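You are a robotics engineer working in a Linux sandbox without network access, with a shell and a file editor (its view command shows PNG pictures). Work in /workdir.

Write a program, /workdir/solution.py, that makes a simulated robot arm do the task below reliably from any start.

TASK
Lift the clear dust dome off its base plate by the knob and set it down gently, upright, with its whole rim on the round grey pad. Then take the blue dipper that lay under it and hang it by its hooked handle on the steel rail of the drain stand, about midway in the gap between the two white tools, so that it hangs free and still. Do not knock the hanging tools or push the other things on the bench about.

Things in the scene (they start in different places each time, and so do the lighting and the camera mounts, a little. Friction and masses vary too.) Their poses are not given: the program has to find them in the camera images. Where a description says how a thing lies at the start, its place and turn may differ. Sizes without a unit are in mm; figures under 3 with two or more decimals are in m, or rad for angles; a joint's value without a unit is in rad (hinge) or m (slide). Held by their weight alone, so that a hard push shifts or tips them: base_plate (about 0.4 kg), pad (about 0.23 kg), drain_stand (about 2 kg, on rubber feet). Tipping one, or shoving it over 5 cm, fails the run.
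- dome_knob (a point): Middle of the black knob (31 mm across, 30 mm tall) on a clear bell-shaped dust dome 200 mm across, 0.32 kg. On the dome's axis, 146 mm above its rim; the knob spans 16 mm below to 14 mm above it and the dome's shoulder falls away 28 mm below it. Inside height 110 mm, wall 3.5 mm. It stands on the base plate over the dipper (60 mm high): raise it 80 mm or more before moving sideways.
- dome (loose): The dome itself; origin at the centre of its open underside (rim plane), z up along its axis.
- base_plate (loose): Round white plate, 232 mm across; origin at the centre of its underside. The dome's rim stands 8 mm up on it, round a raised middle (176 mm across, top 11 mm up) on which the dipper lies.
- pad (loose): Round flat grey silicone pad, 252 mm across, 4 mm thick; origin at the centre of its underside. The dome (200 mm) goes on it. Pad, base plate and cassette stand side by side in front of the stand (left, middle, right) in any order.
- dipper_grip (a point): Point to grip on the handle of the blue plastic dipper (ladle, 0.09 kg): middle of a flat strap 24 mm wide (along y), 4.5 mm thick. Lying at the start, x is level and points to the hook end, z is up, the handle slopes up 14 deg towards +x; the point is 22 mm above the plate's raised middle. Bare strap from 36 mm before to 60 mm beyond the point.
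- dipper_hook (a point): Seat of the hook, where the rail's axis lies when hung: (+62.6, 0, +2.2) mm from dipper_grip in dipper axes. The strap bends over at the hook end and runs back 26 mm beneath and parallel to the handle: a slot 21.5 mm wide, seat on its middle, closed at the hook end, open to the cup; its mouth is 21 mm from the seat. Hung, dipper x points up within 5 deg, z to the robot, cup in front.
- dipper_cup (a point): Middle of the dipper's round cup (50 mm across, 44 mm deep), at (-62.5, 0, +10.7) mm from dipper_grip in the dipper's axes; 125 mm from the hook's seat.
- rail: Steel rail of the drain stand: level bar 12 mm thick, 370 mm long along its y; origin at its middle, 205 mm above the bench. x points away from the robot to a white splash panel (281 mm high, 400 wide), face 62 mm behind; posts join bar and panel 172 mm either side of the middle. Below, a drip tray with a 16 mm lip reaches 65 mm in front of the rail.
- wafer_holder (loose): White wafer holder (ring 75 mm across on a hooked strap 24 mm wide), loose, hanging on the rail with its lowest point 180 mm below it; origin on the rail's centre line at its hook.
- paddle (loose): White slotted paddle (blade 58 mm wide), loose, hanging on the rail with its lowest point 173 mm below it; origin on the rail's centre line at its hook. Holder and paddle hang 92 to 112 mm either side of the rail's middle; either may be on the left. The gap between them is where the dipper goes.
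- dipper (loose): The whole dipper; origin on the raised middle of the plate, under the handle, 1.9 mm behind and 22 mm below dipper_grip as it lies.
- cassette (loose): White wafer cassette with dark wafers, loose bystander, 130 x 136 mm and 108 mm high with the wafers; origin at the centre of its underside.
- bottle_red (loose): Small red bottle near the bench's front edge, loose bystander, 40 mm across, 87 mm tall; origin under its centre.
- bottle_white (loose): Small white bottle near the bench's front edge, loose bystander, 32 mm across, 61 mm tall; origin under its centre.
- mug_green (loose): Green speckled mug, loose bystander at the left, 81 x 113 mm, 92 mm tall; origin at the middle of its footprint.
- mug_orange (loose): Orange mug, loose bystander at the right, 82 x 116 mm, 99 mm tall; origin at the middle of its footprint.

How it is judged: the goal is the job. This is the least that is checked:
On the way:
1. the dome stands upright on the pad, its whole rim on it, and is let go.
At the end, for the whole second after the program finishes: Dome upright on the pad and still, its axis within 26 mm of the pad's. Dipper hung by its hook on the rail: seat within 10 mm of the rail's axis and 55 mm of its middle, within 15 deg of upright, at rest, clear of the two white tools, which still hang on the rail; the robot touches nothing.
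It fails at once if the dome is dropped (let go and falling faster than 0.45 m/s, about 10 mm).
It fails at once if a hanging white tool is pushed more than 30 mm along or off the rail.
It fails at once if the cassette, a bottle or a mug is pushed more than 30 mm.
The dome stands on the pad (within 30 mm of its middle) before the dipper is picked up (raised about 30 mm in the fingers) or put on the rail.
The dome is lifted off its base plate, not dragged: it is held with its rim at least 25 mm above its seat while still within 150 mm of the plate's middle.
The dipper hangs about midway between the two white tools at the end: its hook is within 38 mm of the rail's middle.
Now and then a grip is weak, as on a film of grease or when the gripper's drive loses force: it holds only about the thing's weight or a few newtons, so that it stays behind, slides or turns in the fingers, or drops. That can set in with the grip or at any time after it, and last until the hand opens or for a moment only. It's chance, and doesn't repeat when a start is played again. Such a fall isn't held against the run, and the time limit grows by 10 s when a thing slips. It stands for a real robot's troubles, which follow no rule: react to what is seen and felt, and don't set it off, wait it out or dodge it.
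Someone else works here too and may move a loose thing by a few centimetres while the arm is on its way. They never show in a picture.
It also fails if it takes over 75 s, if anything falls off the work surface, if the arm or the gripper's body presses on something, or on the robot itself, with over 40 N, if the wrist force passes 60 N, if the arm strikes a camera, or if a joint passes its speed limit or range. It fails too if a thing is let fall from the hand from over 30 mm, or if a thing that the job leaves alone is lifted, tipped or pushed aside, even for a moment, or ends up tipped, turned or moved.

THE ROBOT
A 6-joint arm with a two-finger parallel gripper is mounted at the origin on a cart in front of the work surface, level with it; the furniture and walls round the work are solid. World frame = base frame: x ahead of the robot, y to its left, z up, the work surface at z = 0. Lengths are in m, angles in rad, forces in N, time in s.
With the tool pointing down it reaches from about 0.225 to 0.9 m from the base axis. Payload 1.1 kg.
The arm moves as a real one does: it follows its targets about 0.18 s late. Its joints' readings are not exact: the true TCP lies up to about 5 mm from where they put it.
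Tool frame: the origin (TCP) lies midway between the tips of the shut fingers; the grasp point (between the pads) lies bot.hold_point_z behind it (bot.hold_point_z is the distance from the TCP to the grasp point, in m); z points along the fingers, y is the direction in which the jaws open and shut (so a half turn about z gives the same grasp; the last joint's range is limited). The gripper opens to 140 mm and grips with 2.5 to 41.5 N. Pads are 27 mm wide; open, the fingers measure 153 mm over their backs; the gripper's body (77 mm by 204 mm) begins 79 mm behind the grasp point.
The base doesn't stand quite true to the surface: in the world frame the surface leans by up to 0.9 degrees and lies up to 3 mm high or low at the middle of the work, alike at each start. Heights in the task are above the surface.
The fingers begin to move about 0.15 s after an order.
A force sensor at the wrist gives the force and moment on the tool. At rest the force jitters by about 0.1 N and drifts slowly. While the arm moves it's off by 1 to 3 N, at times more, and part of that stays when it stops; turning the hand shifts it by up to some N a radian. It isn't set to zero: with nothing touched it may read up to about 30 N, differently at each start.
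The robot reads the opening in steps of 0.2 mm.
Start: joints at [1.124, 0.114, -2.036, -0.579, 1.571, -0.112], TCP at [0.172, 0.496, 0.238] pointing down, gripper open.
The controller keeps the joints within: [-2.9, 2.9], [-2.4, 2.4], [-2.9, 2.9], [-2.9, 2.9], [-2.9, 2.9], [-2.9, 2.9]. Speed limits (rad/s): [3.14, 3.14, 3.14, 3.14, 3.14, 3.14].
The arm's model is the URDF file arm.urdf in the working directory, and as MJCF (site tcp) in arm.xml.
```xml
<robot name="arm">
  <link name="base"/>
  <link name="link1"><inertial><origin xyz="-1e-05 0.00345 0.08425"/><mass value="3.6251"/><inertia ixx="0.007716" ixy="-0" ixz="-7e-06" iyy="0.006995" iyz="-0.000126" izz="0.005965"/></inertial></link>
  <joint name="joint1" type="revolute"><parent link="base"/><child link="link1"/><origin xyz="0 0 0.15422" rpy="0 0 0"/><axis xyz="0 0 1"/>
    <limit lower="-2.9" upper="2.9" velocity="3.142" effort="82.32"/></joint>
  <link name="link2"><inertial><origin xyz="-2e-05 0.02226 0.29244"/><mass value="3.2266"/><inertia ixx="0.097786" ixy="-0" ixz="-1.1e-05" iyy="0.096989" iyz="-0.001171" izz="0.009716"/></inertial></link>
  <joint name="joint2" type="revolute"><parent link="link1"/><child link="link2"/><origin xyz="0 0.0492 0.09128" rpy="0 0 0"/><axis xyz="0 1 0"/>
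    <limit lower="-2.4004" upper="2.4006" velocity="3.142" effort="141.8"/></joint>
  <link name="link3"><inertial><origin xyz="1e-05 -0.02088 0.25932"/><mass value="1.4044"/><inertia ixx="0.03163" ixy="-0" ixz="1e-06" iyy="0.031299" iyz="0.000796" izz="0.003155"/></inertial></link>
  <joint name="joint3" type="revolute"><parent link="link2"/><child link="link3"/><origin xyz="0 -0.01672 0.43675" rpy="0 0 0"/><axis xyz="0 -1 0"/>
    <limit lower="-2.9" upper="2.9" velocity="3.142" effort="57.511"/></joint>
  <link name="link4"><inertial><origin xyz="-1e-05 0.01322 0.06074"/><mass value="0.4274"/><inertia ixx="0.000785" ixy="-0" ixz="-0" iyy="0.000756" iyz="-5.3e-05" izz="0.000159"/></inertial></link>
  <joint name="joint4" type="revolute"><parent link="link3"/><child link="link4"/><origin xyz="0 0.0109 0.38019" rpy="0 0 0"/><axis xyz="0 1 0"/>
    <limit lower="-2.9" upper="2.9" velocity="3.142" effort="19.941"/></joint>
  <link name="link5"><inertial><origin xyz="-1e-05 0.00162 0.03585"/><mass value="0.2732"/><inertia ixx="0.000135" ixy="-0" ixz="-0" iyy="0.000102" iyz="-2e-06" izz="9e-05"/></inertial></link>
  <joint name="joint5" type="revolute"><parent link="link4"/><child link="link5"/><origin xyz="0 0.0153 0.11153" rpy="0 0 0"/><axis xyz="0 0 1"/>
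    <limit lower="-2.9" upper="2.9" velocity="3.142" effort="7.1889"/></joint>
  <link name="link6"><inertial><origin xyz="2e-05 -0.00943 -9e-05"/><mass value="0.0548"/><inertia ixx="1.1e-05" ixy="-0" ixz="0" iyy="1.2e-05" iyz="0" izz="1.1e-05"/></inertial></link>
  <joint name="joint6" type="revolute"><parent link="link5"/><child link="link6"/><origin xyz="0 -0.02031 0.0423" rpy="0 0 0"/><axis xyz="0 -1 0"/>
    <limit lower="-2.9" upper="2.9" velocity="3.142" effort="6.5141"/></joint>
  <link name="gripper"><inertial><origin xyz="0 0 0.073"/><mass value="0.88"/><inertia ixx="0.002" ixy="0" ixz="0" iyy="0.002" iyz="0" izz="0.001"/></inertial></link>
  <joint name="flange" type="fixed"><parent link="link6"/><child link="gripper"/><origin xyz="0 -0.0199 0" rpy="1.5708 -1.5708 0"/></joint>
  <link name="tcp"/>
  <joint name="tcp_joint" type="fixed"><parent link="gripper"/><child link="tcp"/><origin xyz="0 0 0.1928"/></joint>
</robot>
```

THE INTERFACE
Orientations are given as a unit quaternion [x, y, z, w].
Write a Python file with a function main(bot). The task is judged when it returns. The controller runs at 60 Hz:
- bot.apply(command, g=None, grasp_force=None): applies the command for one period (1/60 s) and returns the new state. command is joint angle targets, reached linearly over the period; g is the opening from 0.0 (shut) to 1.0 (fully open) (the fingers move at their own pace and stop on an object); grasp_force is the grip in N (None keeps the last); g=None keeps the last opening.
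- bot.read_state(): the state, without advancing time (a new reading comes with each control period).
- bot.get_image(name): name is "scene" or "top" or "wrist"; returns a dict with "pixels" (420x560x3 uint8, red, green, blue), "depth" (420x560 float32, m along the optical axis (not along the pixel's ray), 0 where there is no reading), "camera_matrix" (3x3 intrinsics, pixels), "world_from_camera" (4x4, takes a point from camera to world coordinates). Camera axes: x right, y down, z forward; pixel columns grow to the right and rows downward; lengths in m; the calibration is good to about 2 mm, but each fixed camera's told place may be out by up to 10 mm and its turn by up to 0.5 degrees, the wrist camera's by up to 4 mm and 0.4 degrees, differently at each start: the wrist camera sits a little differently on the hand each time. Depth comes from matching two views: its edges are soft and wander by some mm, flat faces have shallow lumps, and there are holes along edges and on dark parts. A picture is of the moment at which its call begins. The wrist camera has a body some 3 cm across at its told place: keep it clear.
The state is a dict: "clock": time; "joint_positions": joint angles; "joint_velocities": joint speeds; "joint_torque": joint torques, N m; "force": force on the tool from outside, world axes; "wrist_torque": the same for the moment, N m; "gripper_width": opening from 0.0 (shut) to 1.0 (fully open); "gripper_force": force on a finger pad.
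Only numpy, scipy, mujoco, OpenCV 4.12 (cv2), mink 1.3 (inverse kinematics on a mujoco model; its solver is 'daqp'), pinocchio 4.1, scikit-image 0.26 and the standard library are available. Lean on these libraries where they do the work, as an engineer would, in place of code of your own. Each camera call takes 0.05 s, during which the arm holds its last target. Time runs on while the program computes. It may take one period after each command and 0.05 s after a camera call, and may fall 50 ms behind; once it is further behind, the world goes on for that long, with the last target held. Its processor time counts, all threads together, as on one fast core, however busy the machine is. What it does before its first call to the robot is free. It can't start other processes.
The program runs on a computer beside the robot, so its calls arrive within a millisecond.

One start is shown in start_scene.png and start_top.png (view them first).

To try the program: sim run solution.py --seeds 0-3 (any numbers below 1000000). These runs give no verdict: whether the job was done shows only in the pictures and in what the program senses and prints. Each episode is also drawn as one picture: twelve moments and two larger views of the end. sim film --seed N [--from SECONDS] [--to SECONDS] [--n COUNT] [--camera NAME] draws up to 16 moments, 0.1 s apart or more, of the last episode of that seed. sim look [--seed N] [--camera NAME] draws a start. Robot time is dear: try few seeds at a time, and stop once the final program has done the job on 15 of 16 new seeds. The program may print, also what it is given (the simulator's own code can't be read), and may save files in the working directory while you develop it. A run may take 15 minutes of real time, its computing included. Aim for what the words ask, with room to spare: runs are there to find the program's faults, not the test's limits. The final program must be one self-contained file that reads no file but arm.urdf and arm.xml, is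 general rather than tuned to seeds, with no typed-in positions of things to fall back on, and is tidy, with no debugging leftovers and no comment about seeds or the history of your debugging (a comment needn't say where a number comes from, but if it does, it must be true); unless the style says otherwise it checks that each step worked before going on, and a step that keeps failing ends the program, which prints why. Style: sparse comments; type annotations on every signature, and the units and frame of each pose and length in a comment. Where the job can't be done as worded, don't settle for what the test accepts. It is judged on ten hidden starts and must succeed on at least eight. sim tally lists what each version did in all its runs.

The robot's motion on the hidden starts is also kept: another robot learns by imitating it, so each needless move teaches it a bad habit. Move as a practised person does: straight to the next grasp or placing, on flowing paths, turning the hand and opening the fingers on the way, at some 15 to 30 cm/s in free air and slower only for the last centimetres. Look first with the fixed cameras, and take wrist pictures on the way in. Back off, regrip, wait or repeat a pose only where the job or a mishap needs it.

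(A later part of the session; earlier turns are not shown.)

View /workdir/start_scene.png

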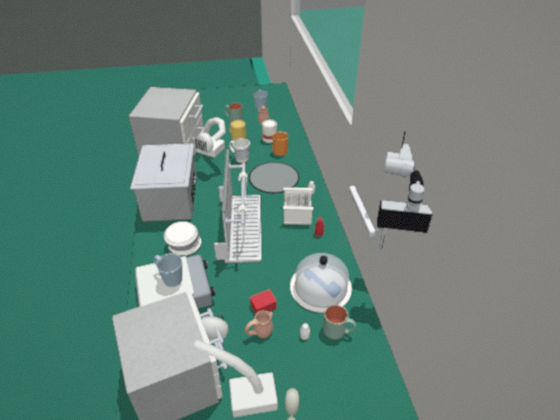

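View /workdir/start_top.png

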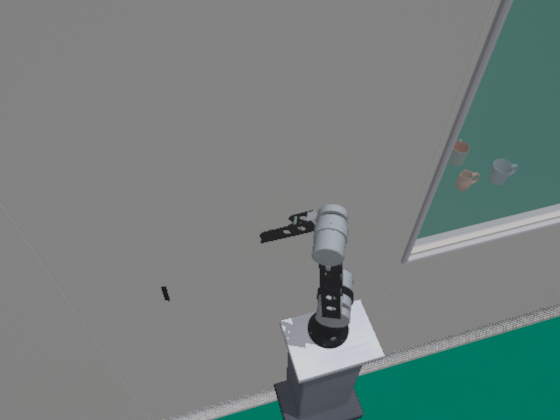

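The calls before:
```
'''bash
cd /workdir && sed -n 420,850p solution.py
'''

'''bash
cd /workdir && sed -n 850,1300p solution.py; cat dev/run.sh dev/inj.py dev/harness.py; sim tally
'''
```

```text
    return rail if share > 0.6 else None


def fit_dome(view: View, near: Array) -> Array | None:
    """Pose of the dome, which is within a few centimetres of near."""
    points = view.standing(0.03, 3 if view.close else 1)
    dome = near
    for reach, scales in ((0.04, (0.005,)), (0.012, (view.noise,))):
        local = to_local(dome, points)
        own = points[(dome_shape(local) < reach) & (local[:, 2] > 0.035)]
        if len(own) < 200:
            return None
        dome, share = fit(dome_shape, thin(own, 500), dome, range(5 if view.close else 3), scales)
    return dome if share > 0.75 else None


def find_standing_dome(view: View) -> Array | None:
    """Pose of the dome anywhere in the picture, standing about upright."""
    points = view.sample((view.height > 0.04) & (view.height < 0.2), 2)
    tops = one_per_cell(view.sample((view.height > 0.11) & (view.height < 0.18), 2))
    if len(tops) == 0:
        return None

    def support(top: Array) -> float:
        local = points - top + UP * 0.12
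        misfit = dome_shape(local[np.hypot(local[:, 0], local[:, 1]) < 0.11])
        return float(np.sum(np.abs(misfit) < 0.008) - np.sum(misfit < -0.015))

    return fit_dome(view, pose(max(thin(tops, 250), key=support) - UP * 0.12))


def find_fallen_dome(view: View) -> Array | None:
    """Pose of the dome at any lean, by its black knob in a wrist picture."""
    points = view.standing(0.02, 2)
    black = view.dark & ~view.green & (view.height > 0.04) & (view.depth > 0)
    count, labels, stats, _ = cv2.connectedComponentsWithStats(grown(black, 3).astype(np.uint8))
    for label in range(1, count):
        if not 150 < stats[label, cv2.CC_STAT_AREA] < 6000:
            continue
        blob = view.sample((labels == label) & black, 1)
        if len(blob) < 30:
            continue
        knob = np.median(blob, axis=0)
        reach = np.linalg.norm(points - knob, axis=1)
        shoulder = points[(reach > 0.035) & (reach < 0.07)]
        if len(shoulder) < 100:
            continue
        axis = np.linalg.svd(thin(shoulder, 300) - shoulder.mean(axis=0), full_matrices=False)[2][2]
        axis *= np.sign(axis @ (knob - shoulder.mean(axis=0)))
        guess = pose(knob - 0.155 * axis, Rotation.align_vectors([axis], [UP])[0].as_rotvec())
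        dome = fit_dome(view, guess)
        if dome is not None and np.linalg.norm(to_local(dome, knob) - UP * 0.15) < 0.02:
            return dome
    return None


def dipper_points(view: View) -> Array:
    """World points (m) on the dipper; dark blue specks and other blue things are left out."""
    _, labels, stats, _ = cv2.connectedComponentsWithStats(view.blue.astype(np.uint8))
    large = np.r_[False, stats[1:, cv2.CC_STAT_AREA] > (60 if view.close else 15)]
    # Its outline has no sound depth, so borrows that of the pixels just inside.
    own, far = large[labels], np.float32(9)
    depth = np.where(own & view.valid, view.depth, far)
    depth = np.where(depth < far, depth, cv2.erode(depth, np.ones((5, 5), np.uint8)))
    points = view.unproject(depth)[own & (depth < far)].astype(float)
    if len(points) == 0:
        return points
    return points[np.linalg.norm(points - np.median(points, axis=0), axis=1) < 0.17]


def fit_dipper(view: View, points: Array, guess: Array, free: Sequence[int]) -> tuple[Array, float]:
    # The walls are thin, so first fit their middle: that cannot settle on the wrong face.
    points = thin(points, 300)
    rays = points - view.camera[:3, 3]
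    sunk = points + 0.0025 * rays / np.linalg.norm(rays, axis=1, keepdims=True)
    guess, _ = fit(lambda local: dipper_shape(local) + 0.002, sunk, guess, free, (0.005,))
    return fit(dipper_shape, points, guess, free, (view.noise,))


def find_dipper(view: View, near: Array | None = None) -> Array | None:
    """Pose of the dipper, whichever way up it is."""
    points = dipper_points(view)
    if len(points) < (300 if view.close else 60):
        return None
    middle = points.mean(axis=0)
    axis = np.linalg.svd(thin(points, 300) - middle, full_matrices=False)[2][0]
    low, high = np.percentile((points - middle) @ axis, (0.5, 99.5))
    if high - low < 0.11:
        return None
    if near is not None:
        dipper, share = fit_dipper(view, points, near, range(6))
        if share > 0.9:
            return dipper
    guesses = []
    for sign in (1, -1):
        along = Rotation.align_vectors([sign * axis], [(1, 0, 0)])[0].as_rotvec()
        frame = pose(middle + axis * (low + high) / 2, along)
        guesses += [frame @ pose(turn=(roll, 0, 0)) @ pose((0, 0, -0.012), (0, -0.2, 0))
                    for roll in np.linspace(0, 2 * np.pi, 12, endpoint=False)]
    few = thin(points, 150)
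    guesses.sort(key=lambda guess: np.abs(dipper_shape(to_local(guess, few))).mean())
    best, best_share = None, 0.75
    for guess in guesses[:4]:
        dipper, share = fit_dipper(view, points, guess, range(6))
        if share > best_share:
            best, best_share = dipper, share
        if share > 0.93:
            break
    return best


def find_held_dipper(view: View, held: Array) -> Array | None:
    """Pose of the dipper in the tool frame, given its last one; it can slide and turn between the pads."""
    points = dipper_points(view)
    points = points[np.linalg.norm(points - view.tool[:3, 3], axis=1) < 0.16]
    if len(points) < 150:
        return None
    free = (0, 1, 2, 4) if abs(held[1, 1]) > 0.999 else range(6)
    for turn in (0, -0.4, 0.4, -0.8, 0.8):
        pivot = pose(-UP * HOLD_POINT, (0, turn, 0)) @ pose(UP * HOLD_POINT)
        dipper, share = fit_dipper(view, points, view.tool @ pivot @ held, free)
        if share > 0.85:
            return np.linalg.inv(view.tool) @ dipper
    return None


# ---------------------------------------------------------------- motion

class Kinematics:
    # Rounded boxes round the arm: the frame, then middle, half sizes and rounding (m) in it.
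    PARTS = (("tcp", (0, 0, -0.143), (0.0385, 0.102, 0.0525), 0.0),  # gripper's body
             ("tcp", (0.082, -0.004, -0.172), (0, 0, 0), 0.022),  # wrist camera
             ("tcp", (0, 0, -0.227), (0, 0, 0.028), 0.024),
             ("link4", (0, 0.015, 0.07), (0, 0, 0.07), 0.024),
             ("link4", (0, -0.02, 0), (0, 0.04, 0), 0.033),
             ("link3", (0, -0.025, 0.24), (0, 0, 0.14), 0.033))
    FINGER = (0.0135, 0.005, 0.045)  # m, half sizes

    def __init__(self) -> None:
        self.model = mujoco.MjModel.from_xml_path("arm.xml")
        self.state = mink.Configuration(self.model)
        self.task = mink.FrameTask("tcp", "site", position_cost=1.0, orientation_cost=0.3)
        self.limits = [mink.ConfigurationLimit(self.model)]

    def frame(self, name: str = "tcp") -> Array:
        return self.state.get_transform_frame_to_world(name, "site" if name == "tcp" else "body").as_matrix()

    def forward(self, joints: Array) -> Array:
        self.state.update(joints)
        return self.frame()

    def inverse(self, tool: Array, joints: Array, steps: int = 2) -> Array:
        self.state.update(joints)
        self.task.set_target(mink.SE3.from_matrix(tool))
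        for _ in range(steps):
            change = mink.solve_ik(self.state, [self.task], 1.0, "daqp", damping=1e-5, limits=self.limits)
            size = np.abs(change).max()
            self.state.integrate_inplace(change / max(1.0, size / 0.5), 1.0)
            if size < 0.02:
                break
        return self.state.q

    def clearance(self, tools: Sequence[Array], joints: Array, obstacles: Array, held: Array | None) -> float:
        """Least gap (m) from the arm to the bench and to obstacle points, over a run of TCP poses.

        held is the pose of the dipper in the tool frame, if it is carried. It and the
        fingers have to work close to things, so their gaps count manifold.
        """
        tree = KDTree(obstacles, balanced_tree=False)

        def gap(part: Array, half: Vector, rounding: float = 0.0) -> float:
            near = obstacles[tree.query_ball_point(part[:3, 3], np.linalg.norm(half) + rounding + 2 * ROOM)]
            lowest = part[2, 3] - np.abs(part[2, :3]) @ half
            return box_distance(np.abs(to_local(part, near)) - half).min(initial=lowest) - rounding

        least = 2 * ROOM
        spread = (JAWS_READY if held is None else STRAP_WIDTH) / 2 + self.FINGER[1]
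        for tool in tools:
            joints = self.inverse(tool, joints, 15)
            if np.abs(self.frame() - tool).max() > 0.004:
                return -np.inf
            for name, middle, half, rounding in self.PARTS:
                least = min(least, gap(self.frame(name) @ pose(middle), half, rounding))
            for side in (-1, 1):
                least = min(least, 4 * gap(tool @ pose((0, side * spread, -self.FINGER[2])), self.FINGER))
            if held is not None:
                least = min(least, 2 * (tree.query(to_world(tool @ held, CUP_MIDDLE))[0] - 0.033))
        return float(least)


class Path:
    """TCP poses, one per control period, along a spline that rounds off the key poses."""

    EASE = 0.07  # s, how gently the speed changes

    def __init__(self, keys: Keys, final: float = 0.0) -> None:
        """final (m) is the last stretch, which is among things and may not be bent much."""
        poses = np.array([key for key, _ in keys])
        quats = Rotation.from_matrix(poses[:, :3, :3]).as_quat()
        for i in range(1, len(quats)):
            quats[i] *= np.sign(quats[i] @ quats[i - 1]) or 1
        controls = np.c_[poses[:, :3, 3], quats, [speed for _, speed in keys]]
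        degree = min(2, len(keys) - 1)
        knots = np.pad(np.linspace(0, 1, len(keys) - degree + 1), degree, mode="edge")
        curve = BSpline(knots, controls, degree)(np.linspace(0, 1, 400))
        turns = Rotation.from_quat(curve[:, 3:7])
        spans = np.linalg.norm([np.linalg.norm(np.diff(curve[:, :3], axis=0), axis=1) / curve[1:, 7],
                                (turns[1:] * turns[:-1].inv()).magnitude() / TURN_RATE], ord=4, axis=0)
        clock = np.r_[0, np.cumsum(spans + 1e-9)]
        ticks = np.arange(-2 * self.EASE, clock[-1] + 2 * self.EASE + PERIOD, PERIOD)
        timed = np.stack([np.interp(ticks, clock, column) for column in curve[:, :7].T], axis=1)
        timed = ndimage.gaussian_filter1d(timed, self.EASE / PERIOD, axis=0, mode="nearest", truncate=2)
        self.poses = np.tile(np.eye(4), (len(timed), 1, 1))
        self.poses[:, :3, 3] = timed[:, :3]
        self.poses[:, :3, :3] = Rotation.from_quat(timed[:, 3:]).as_matrix()
        self.index = 0
        outside = np.flatnonzero(np.linalg.norm(timed[:, :3] - timed[-1, :3], axis=1) >= final)
        self.entry = outside[-1] if len(outside) else 0  # where the last stretch begins

    @property
    def goal(self) -> Array:
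        return self.poses[-1].copy()

    @property
    def time_left(self) -> float:
        return (len(self.poses) - self.index) * PERIOD

    @property
    def entered(self) -> bool:
        return self.index > self.entry

    def samples(self) -> Array:
        """Poses up to the last stretch, such that no part of the hand moves much over 2 cm between them."""
        poses = self.poses[:self.entry + 1]
        travel = np.linalg.norm(np.diff(poses[:, :3] @ ((0, 0), (0, 0), (0, -0.2), (1, 1)), axis=0), axis=1).max(axis=1)
        return poses[np.unique(np.cumsum(np.r_[0, travel]) // 0.02, return_index=True)[1]]

    def way_back(self) -> Array:
        """Poses back out of the last stretch."""
        return self.poses[self.entry:self.index][::-1]

    def reverse(self) -> None:
        """Make what is left of the path the way back out of the last stretch."""
        self.poses, self.index = self.way_back(), 0

    def retarget(self, goal: Array) -> None:
        """Bend what is left of the path so that it ends at a new goal."""
        shift, turn = goal[:3, 3] - self.goal[:3, 3], turn_between(self.goal, goal)
        size = max(np.linalg.norm(shift), 0.08 * np.linalg.norm(turn))  # m
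        if size < 0.0007:
            return
        count = int((0.15 + size / 0.08) / PERIOD)
        done, rest = self.poses[:self.index], self.poses[self.index:]
        if size > 0.007:  # take it up before the last stretch, backing out of that if need be
            done = np.concatenate([done, self.way_back()])
            before = self.poses[self.index:self.entry]
            pause = np.tile(self.poses[self.entry], (max(0, count - len(before)), 1, 1))
            rest = np.concatenate([before, pause, self.poses[self.entry:]])
            self.entry = len(done) + len(before) + len(pause)
        rest = np.concatenate([rest, np.tile(self.goal, (max(0, count + 1 - len(rest)), 1, 1))])
        weights = (1 - np.cos(np.pi * np.minimum(np.arange(len(rest)) / count, 1)))[:, None] / 2
        rest[:, :3, 3] += weights * shift
        rest[:, :3, :3] = Rotation.from_rotvec(weights * turn).as_matrix() @ rest[:, :3, :3]
        self.poses = np.concatenate([done, rest])


class Robot:
    def __init__(self, bot: Any) -> None:
        self.kinematics = Kinematics()
        self.bot = bot
        self.state = bot.read_state()
        self.joints = np.array(self.state["joint_positions"])  # rad, the last command
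        self.target = self.kinematics.forward(self.joints)  # the TCP pose last asked for
        self.opening = OPENING  # m, the jaws' opening asked for
        self.forces = deque([self.state["force"]] * 30, maxlen=30)  # N, the last half second's
        self.squeezes = deque([0.0], maxlen=8)  # N, the latest forces on a finger pad
        self.scene_correction = np.zeros(3)  # m, added to the scene camera's told place

    @property
    def tool(self) -> Array:
        return self.kinematics.forward(self.state["joint_positions"])

    @property
    def width(self) -> float:
        return self.state["gripper_width"] * OPENING

    @property
    def gripping(self) -> bool:
        return self.opening == 0 and self.width > 0.002

    @property
    def grip_weak(self) -> bool:
        return max(self.squeezes) < GRIP / 2

    @property
    def push(self) -> Array:
        """The force (N) that has just come on the hand; the reading of a moment ago serves as zero."""
        forces = np.array(self.forces)
        return forces[-2:].mean(axis=0) - np.median(forces[:-6], axis=0)

    def step(self, target: Array | None = None, periods: int = 1) -> None:
        if target is not None:
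            change = self.kinematics.inverse(target, self.joints) - self.joints
            self.joints = self.joints + change / max(1.0, np.abs(change).max() / (JOINT_RATE * PERIOD * periods))
            self.target = target
        self.state = self.bot.apply(self.joints, self.opening / OPENING, GRIP)
        self.forces.append(self.state["force"])
        self.squeezes.append(self.state["gripper_force"])

    def wait(self, seconds: float) -> None:
        for _ in range(round(seconds / PERIOD)):
            self.step()

    def halt(self) -> None:
        """Stop where the arm is, which is short of its target as it follows late."""
        self.step(self.tool, 10)

    def open_jaws(self, opening: float) -> None:
        """Open the jaws to a width (m) and wait until they are about there."""
        self.opening = opening
        for _ in range(60):
            if self.width > opening - 0.012:
                return
            self.step()

    def shut_jaws(self) -> None:
        self.opening = 0.0
        for _ in range(90):
            self.step()
            if self.width < 0.002 or min(list(self.squeezes)[-3:]) > 1:
                return

    def look(self, camera: str = "wrist") -> View:
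        if camera == "wrist":
            return View(self.bot.get_image(camera), self.tool, np.zeros(3))
        return View(self.bot.get_image(camera), None, self.scene_correction)

    def follow(self, path: Path, watch: Callable[[View], None] | None = None,
               stop: Callable[[], bool] | None = None, every: float = 0.3) -> bool:
        """Run a path, showing watch a wrist picture every so many s. False if stop cut it short."""
        due = path.index + every / PERIOD
        while path.index < len(path.poses):
            if watch and path.index >= due and path.time_left > 5 * PERIOD:
                # A picture holds the target for three periods: lead into it so the arm keeps its pace.
                self.step(path.poses[path.index + 1:path.index + 3].mean(axis=0), 2)
                path.index += 4
                watch(self.look())
                self.step(path.poses[path.index], 2)
                due = path.index + every / PERIOD
            else:
                self.step(path.poses[path.index])
            path.index += 1
            if stop and stop():
                return False
            if np.linalg.norm(self.push) > 18:
                self.halt()
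                for back in Path([(self.target, SLOW), (path.poses[max(0, path.index - 25)], SLOW)]).poses:
                    self.step(back)
                raise Mishap("the hand bumped into something")
        return True


# ---------------------------------------------------------------- the job

def required(found: Array | None, name: str) -> Array:
    if found is None:
        raise Mishap(f"the {name} is not to be seen")
    return found


def knob_grasp(dome: Array, heading: float) -> Array:
    """TCP pose on the knob, along the dome's axis, with the camera's side turned to a heading (rad)."""
    tilt = Rotation.align_vectors([dome[:3, 2]], [UP])[0].as_rotvec()
    return pose(dome[:3, 3], tilt) @ pose(UP * KNOB_TIPS, UP * heading) @ FINGERS_DOWN


def dipper_grasp(point: Vector, roll: float, lean: float, back: float, flip: bool = False) -> Array:
    """TCP pose in the dipper frame for gripping at a point (m) there.

    The hand comes from the cup's side turned by roll round the handle, and leans towards the
    hook (rad). It stops short by back (m), which keeps the fingertips off the bench. The
    camera is towards the hook unless flipped.
    """
    return (pose(point, (roll, 0, 0)) @ pose(UP * back, (0, lean, 0))
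            @ FINGERS_DOWN @ pose(UP * HOLD_POINT, UP * np.pi * flip))


def hanging_grasp(lean: float) -> Array:
    """The grasp across the handle's edges by which the dipper is hung."""
    return dipper_grasp((0, 0, 0), 0.0, lean, 0.004)


def fetching_grasps(dipper: Array) -> list[Array]:
    """Grasps from above for a dipper at any pose: across the handle's edges or faces, or round the cup."""
    grasps = []
    upright = np.arctan2(-dipper[2, 1], dipper[2, 2])  # the roll that comes from straight above
    for lean, flip in product(np.radians((50, 35, 15, -10, -30)), (False, True)):
        along = 0.02 if lean < -0.3 else -0.008
        grasps += [dipper_grasp((along, 0, 0), quarter * np.pi / 2, lean, 0.014 if quarter % 2 else 0.006, flip)
                   for quarter in range(4)]
        grasps += [dipper_grasp(CUP_MIDDLE, upright + tilt, lean, 0.008, flip) for tilt in (0, 0.35, -0.35)]
    _, middle, half, _ = Kinematics.PARTS[0]
    return [grasp for grasp in grasps if (dipper @ grasp)[2, 2] < -0.4
            and box_distance(np.abs(to_local(grasp, DIPPER_POINTS) - middle) - half).min() > TIGHT]


def hanging_pose(rail: Array, swing: float = 0.0) -> Array:
    """Pose of the hung dipper; swing (rad) holds its cup out towards the robot."""
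    return rail @ pose(turn=(0, swing - np.pi / 2 - HANDLE_SLOPE, 0)) @ pose(-SEAT)


def hooking_keys(rail: Array, held: Array, swing: float) -> Keys:
    """The way onto the rail for a dipper held at a pose in the tool frame."""
    # The rail's axis in the dipper frame (m): round the hook's tip, then up the slot to just short of the seat.
    course = (((0.020, 0, -0.060), 0.12), ((0.023, 0, -0.035), 0.07), ((0.027, 0, -0.0135), SLOW),
              ((0.046, 0, -0.013), SLOW), (SEAT - (0.0012, 0, 0), 0.02))
    tool = np.linalg.inv(held)
    return [(hanging_pose(rail, swing) @ pose(SEAT - place) @ tool, speed) for place, speed in course]


def merit(swing: float, gap: float) -> float:
    """Worth (m) of a way to hang the dipper: room counts for it, and a swing (rad) at letting go against."""
    return min(gap, ROOM) - 0.05 * swing


def landing_keys(tool: Array) -> Keys:
    """The way down to, and a little past, a TCP pose at which the thing in the hand should touch."""
    return [(raised(tool, 0.025), 0.09), (raised(tool, 0.005), 0.03), (raised(tool, 0.001), CREEP),
            (raised(tool, -OVERTRAVEL), CREEP)]
```

```text

class Job:
    def __init__(self, bot: Any) -> None:
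        self.robot = Robot(bot)
        scene = self.robot.look("scene")
        dome = required(find_standing_dome(scene), "dome")
        self.plate = pose(scene.above_bench(dome[:2, 3], PLATE_TOP))  # middle of its top
        self.dome = raised(self.plate, DOME_SEAT - PLATE_TOP)
        self.pad = required(find_pad(scene, None, self.plate), "pad")
        self.rail = required(find_stand(scene, self.pad), "drain stand")
        self.dipper = self.plate  # as last seen
        self.dipper_known = False
        self.held = np.eye(4)  # pose in the tool frame of the thing in the hand
        self.lifted_from = self.dome  # pose of that thing before it was lifted
        self.slipping = False  # the grip gave way at once, so the thing is better gripped anew
        self.first_scene: View | None = scene
        self.bystanders = np.empty((0, 3))  # points (m) on the things that stand about
        self.trip: list[View] = []  # wrist pictures from carrying the dome

    def run(self) -> None:
        for step, name in ((self.move_dome, "move the dome"), (self.hang_dipper, "hang the dipper")):
            for attempt in range(TRIES):
                try:
                    step(attempt > 0)
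                    break
                except Mishap as mishap:
                    print(f"At {self.robot.state['clock']:.1f} s: {mishap}.")
            else:
                raise Failure(f"could not {name} in {TRIES} tries")

    # ---- getting about

    def note_bystanders(self, view: View, dome: Array, correction: Vector = (0, 0, 0)) -> None:
        """Remember what stands on the bench in a picture, but for the dome (at a pose) and the stand."""
        points = view.standing(0.03, 4 if view.close else 1) + correction
        front = view.sample(view.low & view.green, 6)[:, 0].min(initial=1.0)
        on_stand = tray_footprint(to_local(self.rail, points)) < 0.03
        on_dome = dome_shape(to_local(dome, points)) < (0.015 if view.close else 0.035)
        on_bench = (points[:, 0] > front) & (points[:, 2] < 0.3)
        if view.close:
            on_bench &= np.linalg.norm(points - view.tool[:3, 3], axis=1) > 0.12
        self.bystanders = one_per_cell(np.vstack([self.bystanders, points[on_bench & ~on_stand & ~on_dome]]))

    def clearance(self, tools: Sequence[Array], held: Array | None = None, dome: bool = True) -> float:
        obstacles = [self.bystanders, WINDOW_POINTS, to_world(self.rail, STAND_POINTS)]
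        obstacles += [to_world(self.dome, DOME_POINTS)] if dome else []
        return self.robot.kinematics.clearance(tools, self.robot.joints, np.vstack(obstacles), held)

    def standoff(self, tool: Array) -> Array:
        """Level shift (m) that takes the whole hand, at a TCP pose, out from under the rail."""
        x, y, z = to_local(self.rail, to_world(tool, HAND_POINTS)).T
        under = (np.abs(y) < STAND_HALF_WIDTH + 0.06) & (z < 0.02)
        return -self.rail[:3, 0] * max(0.0, x[under].max(initial=-1) + 0.04)

    def travel(self, ending: Keys, height: float, final: float = 0.0, held: Array | None = None) -> Path:
        """The lowest clear path that arches over a height (m, world z) to some last key poses."""
        start = self.robot.target
        at_knob = distance(start, self.dome @ pose(UP * KNOB_TIPS)) < 0.045
        low = start[2, 3] < 0.1 and height > start[2, 3] + 0.02
        ends = min(self.clearance([start], held), self.clearance([key for key, _ in ending], held))
        enough = np.clip(ends - 0.004, 0.008, ROOM)
        tried = []
        for extra, duck in product((0.0, 0.04, 0.08, 0.13), (False, True)):
            first, last = ([shifted(tool, self.standoff(tool) + UP * 0.02)] if duck and self.standoff(tool).any() else []
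                           for tool in (raised(start, 0.035), ending[0][0]))
            if duck and not first + last:
                continue
            keys = [(start, 0.1)]
            if at_knob or low or first:
                keys += [(raised(start, 0.035), MEDIUM)] + [(tool, MEDIUM) for tool in first]
            rise = height + extra - keys[-1][0][2, 3]
            if rise > 0.02 or at_knob:
                keys += [(raised(keys[-1][0], max(rise, 0.03)), FAST)]
            arrival = [(tool, MEDIUM) for tool in last] + ending
            rise = height + extra - arrival[0][0][2, 3]
            if rise > 0.02:
                keys += [(raised(arrival[0][0], rise), FAST)]
            path = Path(keys + arrival, final)
            gap = self.clearance(path.samples()[2:], held)
            tried.append((gap, extra, path))
            print('  path', extra, duck, round(gap, 4), round(enough, 4))  # DBG
            if gap >= enough:
                break
        gap, _, path = max(tried, key=lambda item: min(item[0], ROOM) + 3 * min(item[0], 0.012) - 0.15 * item[1])
        if gap < TIGHT:
            raise Mishap("there is no clear way for the arm")
        return path

    def arch_height(self, goal: Array) -> float:
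        """World z (m) to pass over on the way to a TCP pose: little for a small correction."""
        start = self.robot.target
        return goal[2, 3] + min(0.16, 2 * level_distance(start, goal) + 0.1 * angle_between(start, goal))

    def look_for(self, find: Callable[[View], Array | None]) -> Array | None:
        """Pose of a thing in the wrist camera's view, once it has come to rest."""
        last, misses = None, 0
        for _ in range(20):
            found = find(self.robot.look())
            if found is not None and last is not None:
                if distance(found, last) < 0.004 and np.linalg.norm(found[:3, 2] - last[:3, 2]) < 0.06:
                    return found
            misses += found is None
            if misses == 3:
                break
            last = found
            self.robot.wait(0.1)
        return None

    def look_over(self, spot: Array) -> None:
        """Bring the wrist camera over a point (m), looking in under the rail at a far one."""
        pitch = np.clip(2 * (spot[0] - 0.47), 0, 0.45)
        tool = (pose((max(spot[0], 0.4), spot[1], 0.26), UP * heading_of(self.rail))
                @ pose((-0.2 * pitch, 0, 0), (0, -pitch, 0)) @ FINGERS_DOWN)
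        self.robot.follow(self.travel([(tool, MEDIUM)], 0.24))
        self.robot.wait(0.1)

    def land(self, path: Path, watch: Callable[[View], None] | None, weight: float) -> None:
        """Follow a path that ends in landing_keys until the hand is relieved of a weight (N)."""
        robot = self.robot

        def stop() -> bool:
            low = robot.tool[2, 3] - path.goal[2, 3] < OVERTRAVEL + 0.005
            return not robot.gripping or (path.entered and robot.push[2] > (weight if low else 7))

        if not robot.follow(path, watch, stop) and path.entered:
            robot.halt()

    def put_back(self, gap: float) -> None:
        """Lower the thing in the hand by a gap (m) to where it came from, and let go of it."""
        robot = self.robot
        if gap > 0.003:
            down = raised(robot.tool, -gap)
            keys = [key for key in landing_keys(down) if key[0][2, 3] < robot.target[2, 3]]
            self.land(Path([(robot.target, SLOW), *keys], 1.0), None, 1.5)
        robot.open_jaws(JAWS_READY)

    # ---- the dome

    def move_dome(self, again: bool) -> None:
        if again and self.recover_dome():
            return
        if not self.robot.gripping:
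            self.grip_knob()
        self.carry_dome()
        self.release_dome()

    def dome_is_placed(self) -> bool:
        return level_distance(self.dome, self.pad) < 0.017 and lean_of(self.dome) < 0.05

    def recover_dome(self) -> bool:
        """Find the dome after a mishap; True if it has ended up well on the pad."""
        robot = self.robot
        robot.wait(0.15)
        view = robot.look()
        dome = fit_dome(view, view.tool @ self.held) if robot.gripping else None
        if dome is not None and abs(robot.width - KNOB_WIDTH) < 0.008:
            self.dome, self.held = dome, np.linalg.inv(view.tool) @ dome
            if not self.slipping:
                return False
            self.put_back(dome[2, 3] - self.lifted_from[2, 3])
        self.slipping = False
        robot.opening = 0.085
        dome = self.look_for(find_fallen_dome)
        if dome is None:
            rough = find_standing_dome(robot.look("scene"))
            self.dome = levelled(self.dome) if rough is None else rough
            self.dome[2, 3] = self.pad[2, 3]
            self.look_over(self.dome[:3, 3])
            dome = self.look_for(find_fallen_dome)
        self.dome = required(dome, "dome")
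        pad = find_pad(robot.look(), self.pad)
        self.pad = self.pad if pad is None else pad
        print('  found dome', self.dome[:3, 3].round(3), round(lean_of(self.dome), 2), self.pad[:3, 3].round(3))  # DBG
        if self.dome_is_placed():
            self.digest_trip()
        return self.dome_is_placed()

    def grip_knob(self) -> None:
        robot = self.robot
        options = []
        for turn in (0.0, 0.8, -0.8, 1.5, -1.5):
            heading = heading_of(self.rail) + turn
            options.append((self.clearance([knob_grasp(self.dome, heading)], dome=False), heading))
            if options[-1][0] > ROOM:
                break
        gap, heading = max(options)
        if gap < 0:
            raise Mishap("there is no room for the hand at the knob")
        goal = knob_grasp(self.dome, heading)
        keys = [(goal @ pose(-UP * 0.05), MEDIUM), (goal, SLOW)]
        aside = np.linalg.norm(to_local(goal, robot.target[:3, 3])[:2])
        if aside > 0.06:
            keys.insert(0, (raised(keys[0][0], 0.07), FAST))
        if robot.target[2, 3] < keys[0][0][2, 3] - 0.03 and aside > 0.01:
            keys.insert(0, (raised(robot.target, 0.05), MEDIUM))
        elif aside < 0.01 and distance(robot.target, goal) < 0.055:
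            del keys[0]
        path = Path([(robot.target, FAST if aside > 0.06 else MEDIUM), *keys], 0.036)
        unseen = 0

        def watch(view: View) -> None:
            nonlocal unseen
            dome = fit_dome(view, self.dome)
            unseen = unseen + 1 if dome is None else 0
            if dome is not None:
                # A lean within the error of the fit is taken for none, keeping the knob where it was seen.
                knob = pose(UP * KNOB_TIPS)
                self.dome = dome if lean_of(dome) > 0.06 else levelled(dome @ knob) @ np.linalg.inv(knob)
                self.note_bystanders(view, dome)
                path.retarget(knob_grasp(self.dome, heading))
            elif unseen > 1 and path.time_left < 1.0:
                raise Mishap("the dome is not where it was")

        robot.opening = 0.085
        if not robot.follow(path, watch, lambda: path.entered and robot.push[2] > 7):
            robot.halt()
        robot.opening = 0.0
        robot.step()
        if self.first_scene is not None:
            self.register_scene(self.first_scene)
        robot.shut_jaws()
        self.held = np.linalg.inv(robot.tool) @ self.dome
        if abs(robot.width - KNOB_WIDTH) > 0.006:
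            robot.open_jaws(0.085)
            raise Mishap("the fingers missed the knob")

    def register_scene(self, first: View) -> None:
        """Line the scene camera up with the wrist camera, by the dome as both see it now."""
        dome = fit_dome(self.robot.look("scene"), self.dome)
        correction = np.zeros(3) if dome is None else self.dome[:3, 3] - dome[:3, 3]
        self.robot.scene_correction = correction
        self.pad, self.rail = shifted(self.pad, correction), shifted(self.rail, correction)
        self.note_bystanders(first, shifted(self.plate, correction), correction)
        self.dipper = self.plate = pose(self.dome[:3, 3] + UP * (PLATE_TOP - DOME_SEAT))
        self.first_scene = None

    def carry_dome(self) -> None:
        robot = self.robot
        start, gripped = robot.target, self.held
        self.lifted_from = self.dome

        def resting() -> Array:
            """TCP pose at which the dome, as it is held, stands on the middle of the pad."""
            dome = levelled(start @ self.held)
            return shifted(dome, self.pad[:3, 3] + UP * 0.001 - dome[:3, 3]) @ np.linalg.inv(self.held)

        line = np.linspace(self.dome[:2, 3], self.pad[:2, 3], 12)
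        things = np.vstack([self.bystanders, raised(self.plate, 0.065)[:3, 3]])
        under = np.linalg.norm(things[:, None, :2] - line, axis=2).min(axis=1) < DOME_RADIUS + 0.015
        tops = things[under & (things[:, 2] < 0.15), 2]
        rim_height = max(tops.max(initial=self.pad[2, 3]), self.dome[2, 3]) + 0.032
        end = resting()
        top = raised(end, rim_height - self.pad[2, 3])
        across = np.r_[end[:2, 3] - start[:2, 3], 0]
        bend = across * min(0.4, 0.1 / (np.linalg.norm(across) + 1e-6))
        up = shifted(top, -across)
        path = Path([(start, 0.08), (raised(start, 0.62 * (up[2, 3] - start[2, 3])), MEDIUM), (up, FAST),
                     (shifted(up, bend), FAST), (shifted(top, -bend), FAST), (top, FAST), *landing_keys(end)],
                    OVERTRAVEL + 0.015)

        def track(view: View) -> None:
            dome = fit_dome(view, view.tool @ self.held)
            if dome is None or not robot.gripping:
                raise Mishap("the dome left the fingers")
            self.dome, self.held = dome, np.linalg.inv(view.tool) @ dome
            pad = find_pad(view, self.pad)
            self.pad = self.pad if pad is None else pad
            print('  carry', round(robot.state['clock'], 2), (self.held[:3, 3] - gripped[:3, 3]).round(4), round(robot.state['gripper_force'], 1), None if pad is None else pad[:3, 3].round(4))  # DBG

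        def watch(view: View) -> None:
            track(view)
            self.trip.append(view)
            self.slipping = level_distance(robot.target, start) < 0.004 and not path.entered and (
                robot.grip_weak or self.held[2, 3] - gripped[2, 3] > 0.01)
            if self.slipping:
                raise Mishap("the dome is slipping")
            path.retarget(raised(resting(), -OVERTRAVEL))

        self.land(path, watch, 2.2)
        track(robot.look())
        print('  landed', round(robot.state['clock'], 2), (self.dome[:3, 3] - self.pad[:3, 3]).round(4))  # DBG
        if self.dome[2, 3] - self.pad[2, 3] > 0.005:
            raise Mishap("the dome did not come down on the pad")

    def release_dome(self) -> None:
        robot = self.robot
        robot.opening = JAWS_READY
        robot.step()
        self.digest_trip()
        robot.open_jaws(JAWS_READY)
        self.dome = required(fit_dome(robot.look(), self.dome), "dome")
        print('  released', round(robot.state['clock'], 2), (self.dome[:3, 3] - self.pad[:3, 3]).round(4), round(lean_of(self.dome), 3))  # DBG
        if not self.dome_is_placed():
            raise Mishap("the dome does not stand well on the pad")

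    def digest_trip(self) -> None:
        """Take the stand, the bystanders and the dipper from the pictures of the dome's last trip."""
        views, self.trip = self.trip[-12:], []
        for view in sorted(views, key=lambda view: view.tool[2, 3])[-4:]:
            rail = fit_stand(view, self.rail)
            self.rail = self.rail if rail is None else rail
            dome = view.tool @ self.held
            if np.median(np.abs(dome_shape(to_local(dome, view.standing(dome[2, 3] + 0.08, 8))))) < 0.003:
                self.note_bystanders(view, dome)
        spans = [np.linalg.norm(np.ptp(view.sample(view.blue, 3), axis=0)) if view.blue.sum() > 500 else 0
                 for view in views]
        for index in np.argsort(spans)[:-3:-1]:
            dipper = find_dipper(views[index])
            if dipper is not None:
                self.dipper, self.dipper_known = dipper, True
                break

    # ---- the dipper

    def hang_dipper(self, again: bool) -> None:
        robot = self.robot
        if again:
            self.recover_dipper()
        for _ in range(4):
            if not robot.gripping:
                self.locate_dipper()
                if self.dipper_is_hung():
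                    break
                self.grip_dipper()
            swing, gap = self.choose_swing(self.held)
            if gap > TIGHT:
                self.hook_dipper(swing)
                break
            self.lay_dipper()
        else:
            raise Mishap("the dipper cannot be gripped so as to hang it")
        self.release_dipper()

    def dipper_is_hung(self) -> bool:
        x, y, z = to_local(self.rail, to_world(self.dipper, SEAT))
        return np.hypot(x, z) < 0.007 and abs(y) < 0.025 and angle_between(self.dipper, hanging_pose(self.rail)) < 0.4

    def recover_dipper(self) -> None:
        """Take stock after a mishap, leaving the hand either open or with a sound hold on the dipper."""
        robot = self.robot
        robot.wait(0.15)
        view = robot.look()
        held = find_held_dipper(view, self.held) if robot.gripping else None
        self.note_bystanders(view, self.dome)
        self.dipper_known = False
        if held is not None:
            self.held, self.dipper = held, view.tool @ held
            gap = (to_world(self.dipper, DIPPER_POINTS) - to_world(self.lifted_from, DIPPER_POINTS).min(axis=0))[:, 2].min()
            if self.slipping:
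                self.put_back(gap)
        elif not robot.gripping:
            robot.opening = JAWS_READY
        self.slipping = False

    def locate_dipper(self) -> None:
        if self.dipper_known:
            return
        robot = self.robot
        dipper = self.look_for(find_dipper)
        if dipper is None:
            points = dipper_points(robot.look("scene"))
            self.look_over(np.median(points, axis=0) if len(points) > 10 else self.dipper[:3, 3])
            dipper = self.look_for(find_dipper)
        if dipper is None:
            points = dipper_points(robot.look())
            self.dipper = pose(np.median(points, axis=0)) if len(points) > 50 else self.plate
        self.dipper, self.dipper_known = required(dipper, "dipper"), True
        print('  found dipper', round(robot.state['clock'], 2), self.dipper[:3, 3].round(3), self.dipper[2, :3].round(2), round(heading_of(self.dipper), 2))  # DBG

    def choose_swing(self, held: Array) -> tuple[float, float]:
        """The swing (rad) to hook the dipper on with, and the clearance (m) that it leaves."""
        options = []
        for swing in np.radians((0, 7, 14)):
            keys = hooking_keys(self.rail, held, swing)
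            options.append((swing, self.clearance([key for key, _ in keys[::2]], held)))
            if options[-1][1] > 0.6 * ROOM:
                break
        return max(options, key=lambda option: merit(*option))

    def grasps(self) -> Iterator[Array]:
        """TCP poses in the dipper frame, best first.

        First come those that leave room both to pick the dipper up and to hang it,
        then those by which it can be laid on the plate to be gripped anew.
        """
        self.bystanders = self.bystanders[dipper_shape(to_local(self.dipper, self.bystanders)) > 0.012]
        options = []
        for lean in np.radians((49, 54, 44, 59, 39, 64, 34, 69, 29)):
            grasp = hanging_grasp(lean)
            picking = self.clearance([self.dipper @ grasp])
            if picking > TIGHT:
                swing, hanging = self.choose_swing(np.linalg.inv(grasp))
                print('  option', round(np.degrees(lean)), round(np.degrees(swing)), round(picking, 4), round(hanging, 4))  # DBG
                if merit(swing, min(picking, hanging)) >= ROOM:
                    yield grasp
                elif hanging > TIGHT:
                    options.append((merit(swing, min(picking, hanging)), grasp))
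        yield from (grasp for _, grasp in sorted(options, key=lambda option: -option[0])[:3])
        grasps = [grasp for grasp in fetching_grasps(self.dipper) if self.clearance([self.dipper @ grasp]) > 2 * TIGHT]
        while grasps:
            best, _ = next(self.layings(grasps, self.dipper), (None, None))
            if best is None:
                return
            yield best
            grasps = [grasp for grasp in grasps if grasp is not best]

    def layings(self, grasps: list[Array], lay: Array) -> Iterator[tuple[Array, Array]]:
        """Grasps and dipper poses, best first, for putting it on the plate; lay is its pose as it was picked up.

        It should settle right way up or stand on its cup; failing that it is put down as it lay.
        """
        attitudes = [(pose(turn=(0, -slope, 0)) @ pose(turn=(roll, 0, 0)), slope + 2 * abs(roll))
                     for slope, roll in product(np.radians((14, 25, 35, 45, 55, 62)), (0, 0.3, -0.3))]
        attitudes.append((pose(turn=(0, -np.pi / 2, 0)), 1.1))
        if level_distance(lay, self.plate) > 0.05:
            attitudes.append((pose(turn=-UP * heading_of(lay)) @ shifted(lay, -lay[:3, 3]), 2.5))
        options = []
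        for attitude, bother in attitudes:
            points = to_world(attitude, DIPPER_POINTS)
            attitude = shifted(attitude, (-(points[:, 0].min() + points[:, 0].max()) / 2, 0, -points[:, 2].min()))
            steep = [grasp for grasp in grasps if attitude[2] @ grasp[:, 2] < -0.5]
            for turn in np.radians(np.arange(-90, 91, 30)):
                dipper = self.plate @ pose(turn=UP * (heading_of(self.rail) + turn)) @ attitude
                likeness = np.trace(lay[:3, :3].T @ dipper[:3, :3])
                options += [(bother + 0.1 * abs(turn) - 0.15 * likeness + 2 * dipper[2] @ grasp[:, 2], grasp, dipper)
                            for grasp in steep]
        options.sort(key=lambda option: option[0])
        for _, grasp, dipper in options[:300]:
            needed = [dipper @ grasp, raised(dipper @ grasp, 0.06)]
            if dipper[2, 0] > 0.99:
                needed.append(dipper @ hanging_grasp(1.0))
            if all(self.clearance([tool]) > 3 * TIGHT for tool in needed):
                print('  laying', round(self.robot.state['clock'], 2), dipper[2, :3].round(2), grasp[:3, 2].round(2), grasp[:3, 3].round(3), (dipper @ grasp)[:3, 2].round(2))  # DBG
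                yield grasp, dipper

    def grip_dipper(self) -> None:
        robot, planned = self.robot, self.dipper
        for grasp in islice(self.grasps(), 8):
            goal = planned @ grasp
            height = self.arch_height(goal)
            ending = [(goal, 0.04)]
            if height > goal[2, 3] + 0.02 or distance(robot.target, goal) > 0.05:
                ending.insert(0, (raised(goal, 0.05), MEDIUM))
            with suppress(Mishap):
                path = self.travel(ending, height, 0.035)
                break
        else:
            raise Mishap("there is no room for the hand at the dipper")
        print('  grasp', round(robot.state['clock'], 2), grasp[:3, 2].round(2), round(np.degrees(heading_of(self.dipper))), self.dipper[:3, 3].round(3), self.rail[:3, 3].round(3))  # DBG
        unseen = 0

#!/bin/bash
# usage: run.sh seeds file...
cd /workdir; s=$1; shift; cat "$@" dev/harness.py > dev/trial.py
sim run dev/trial.py --seeds $s > dev/out.txt; cat dev/out.txt >> dev/all.txt
python - <<'P'
import re,os,shutil
t=open('/workdir/dev/out.txt').read()
for blk in re.split(r'(?m)^(?=seed \d+: )',t):
    a=re.match(r'seed (\d+):',blk); b=re.search(r'REC (\d+)',blk)
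    if a and b: shutil.rmtree(f'/workdir/dev/rec/{a[1]}',True); os.replace(f'/workdir/dev/rec/t_{b[1]}',f'/workdir/dev/rec/{a[1]}')
t=re.sub(r'\s+REC \d+','',t).replace('array','').replace('np.float64','')
print('\n'.join(l for l in t.split('\n') if os.environ.get('V') or not re.match(r'\s+(carry|dipper|hook|hung|option|landed|released) ',l)))
P
INJECT=('dipper',(1.2,3.4),.3)

_main = main
class _Rec:
    def __init__(s, bot): s.b=bot; s.log=[]; s.ims=[]; s.hold_point_z=bot.hold_point_z; s.last=None; s.g=1; s.n=0; s.done=s.on=False
    def read_state(s): s.last=s.b.read_state(); return s.last
    def apply(s,c,g=None,grasp_force=None):
        I=globals().get('INJECT')
        if I:
            if g==0 and s.g!=0:
                s.n+=1; s.t0=s.last['clock']; s.delay=np.random.default_rng().uniform(*I[1])
            s.g=g; s.on=s.on and g==0
            if g==0 and not s.done and (s.last['gripper_width']*140<27)==(I[0]=='dipper') and s.last['clock']-s.t0>s.delay:
                s.done=s.on=True; s.t1=s.last['clock']; print('  INJECT at',round(s.t1,2))
            if s.on:
                grasp_force=2.5
                if I[2] and s.last['clock']-s.t1<I[2]: g=s.w+.012
            else: s.w=s.last['gripper_width']
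        s.last=s.b.apply(c,g,grasp_force); s.log.append((np.array(c),g,grasp_force,s.last)); return s.last
    def get_image(s,n):
        im=s.b.get_image(n); s.ims.append((n,s.last,im)); return im
def main(bot):
    import pickle, traceback
    r=_Rec(bot)
    try: _main(r)
    except Exception: traceback.print_exc(); print(traceback.format_exc())
    finally:
        name='%08d'%int(abs(r.ims[0][2]['world_from_camera'][0,3])*1e8)
        print('REC',name); import os; os.makedirs(f'dev/rec/t_{name}',exist_ok=True); pickle.dump(r.log,open(f'dev/rec/t_{name}/log.pkl','wb'))
        for k in range(0,len(r.ims),20): pickle.dump(r.ims[k:k+20],open(f'dev/rec/t_{name}/im{k:04d}.pkl','wb'))
versions 1-1: 4 runs
version 2, dev/explore.py: 1 runs, on seeds 0; peak wrist force 2 N, highest fall 0 mm, largest shift of a thing to be left alone 0 mm
version 3, dev/grab.py: 24 runs, on seeds 0-23; peak wrist force 0 N, highest fall 0 mm, largest shift of a thing to be left alone 0 mm
version 4, dev/trial.py: 1 runs, on seeds 23; peak wrist force 13 N, highest fall 0 mm, largest shift of a thing to be left alone 0 mm
version 5, dev/trial.py: 1 runs, on seeds 23; peak wrist force 16 N, highest fall 0 mm, largest shift of a thing to be left alone 0 mm
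version 6, dev/trial.py: 8 runs, on seeds 0,4-5,10-14; peak wrist force 33 N, highest fall 0 mm, largest shift of a thing to be left alone 0 mm
version 7, dev/trial.py: 4 runs, on seeds 4,10,13-14; peak wrist force 39 N, highest fall 6 mm, largest shift of a thing to be left alone 21 mm
version 8, dev/trial.py: 4 runs, on seeds 4,10,13-14; peak wrist force 14 N, highest fall 0 mm, largest shift of a thing to be left alone 0 mm
version 9, dev/trial.py: 2 runs, on seeds 1,7; peak wrist force 4 N, highest fall 0 mm, largest shift of a thing to be left alone 0 mm
version 10, dev/trial.py: 2 runs, on seeds 8-9; peak wrist force 9 N, highest fall 0 mm, largest shift of a thing to be left alone 0 mm
version 11, dev/trial.py: 2 runs, on seeds 1,7; peak wrist force 11 N, highest fall 29 mm, largest shift of a thing to be left alone 5 mm
version 12, dev/trial.py: 2 runs, on seeds 8-9; peak wrist force 8 N, highest fall 73 mm, largest shift of a thing to be left alone 0 mm
version 13, dev/trial.py: 4 runs, on seeds 8-9,15-16; peak wrist force 14 N, highest fall 93 mm, largest shift of a thing to be left alone 2 mm
The program as it stands hasn't run.
```

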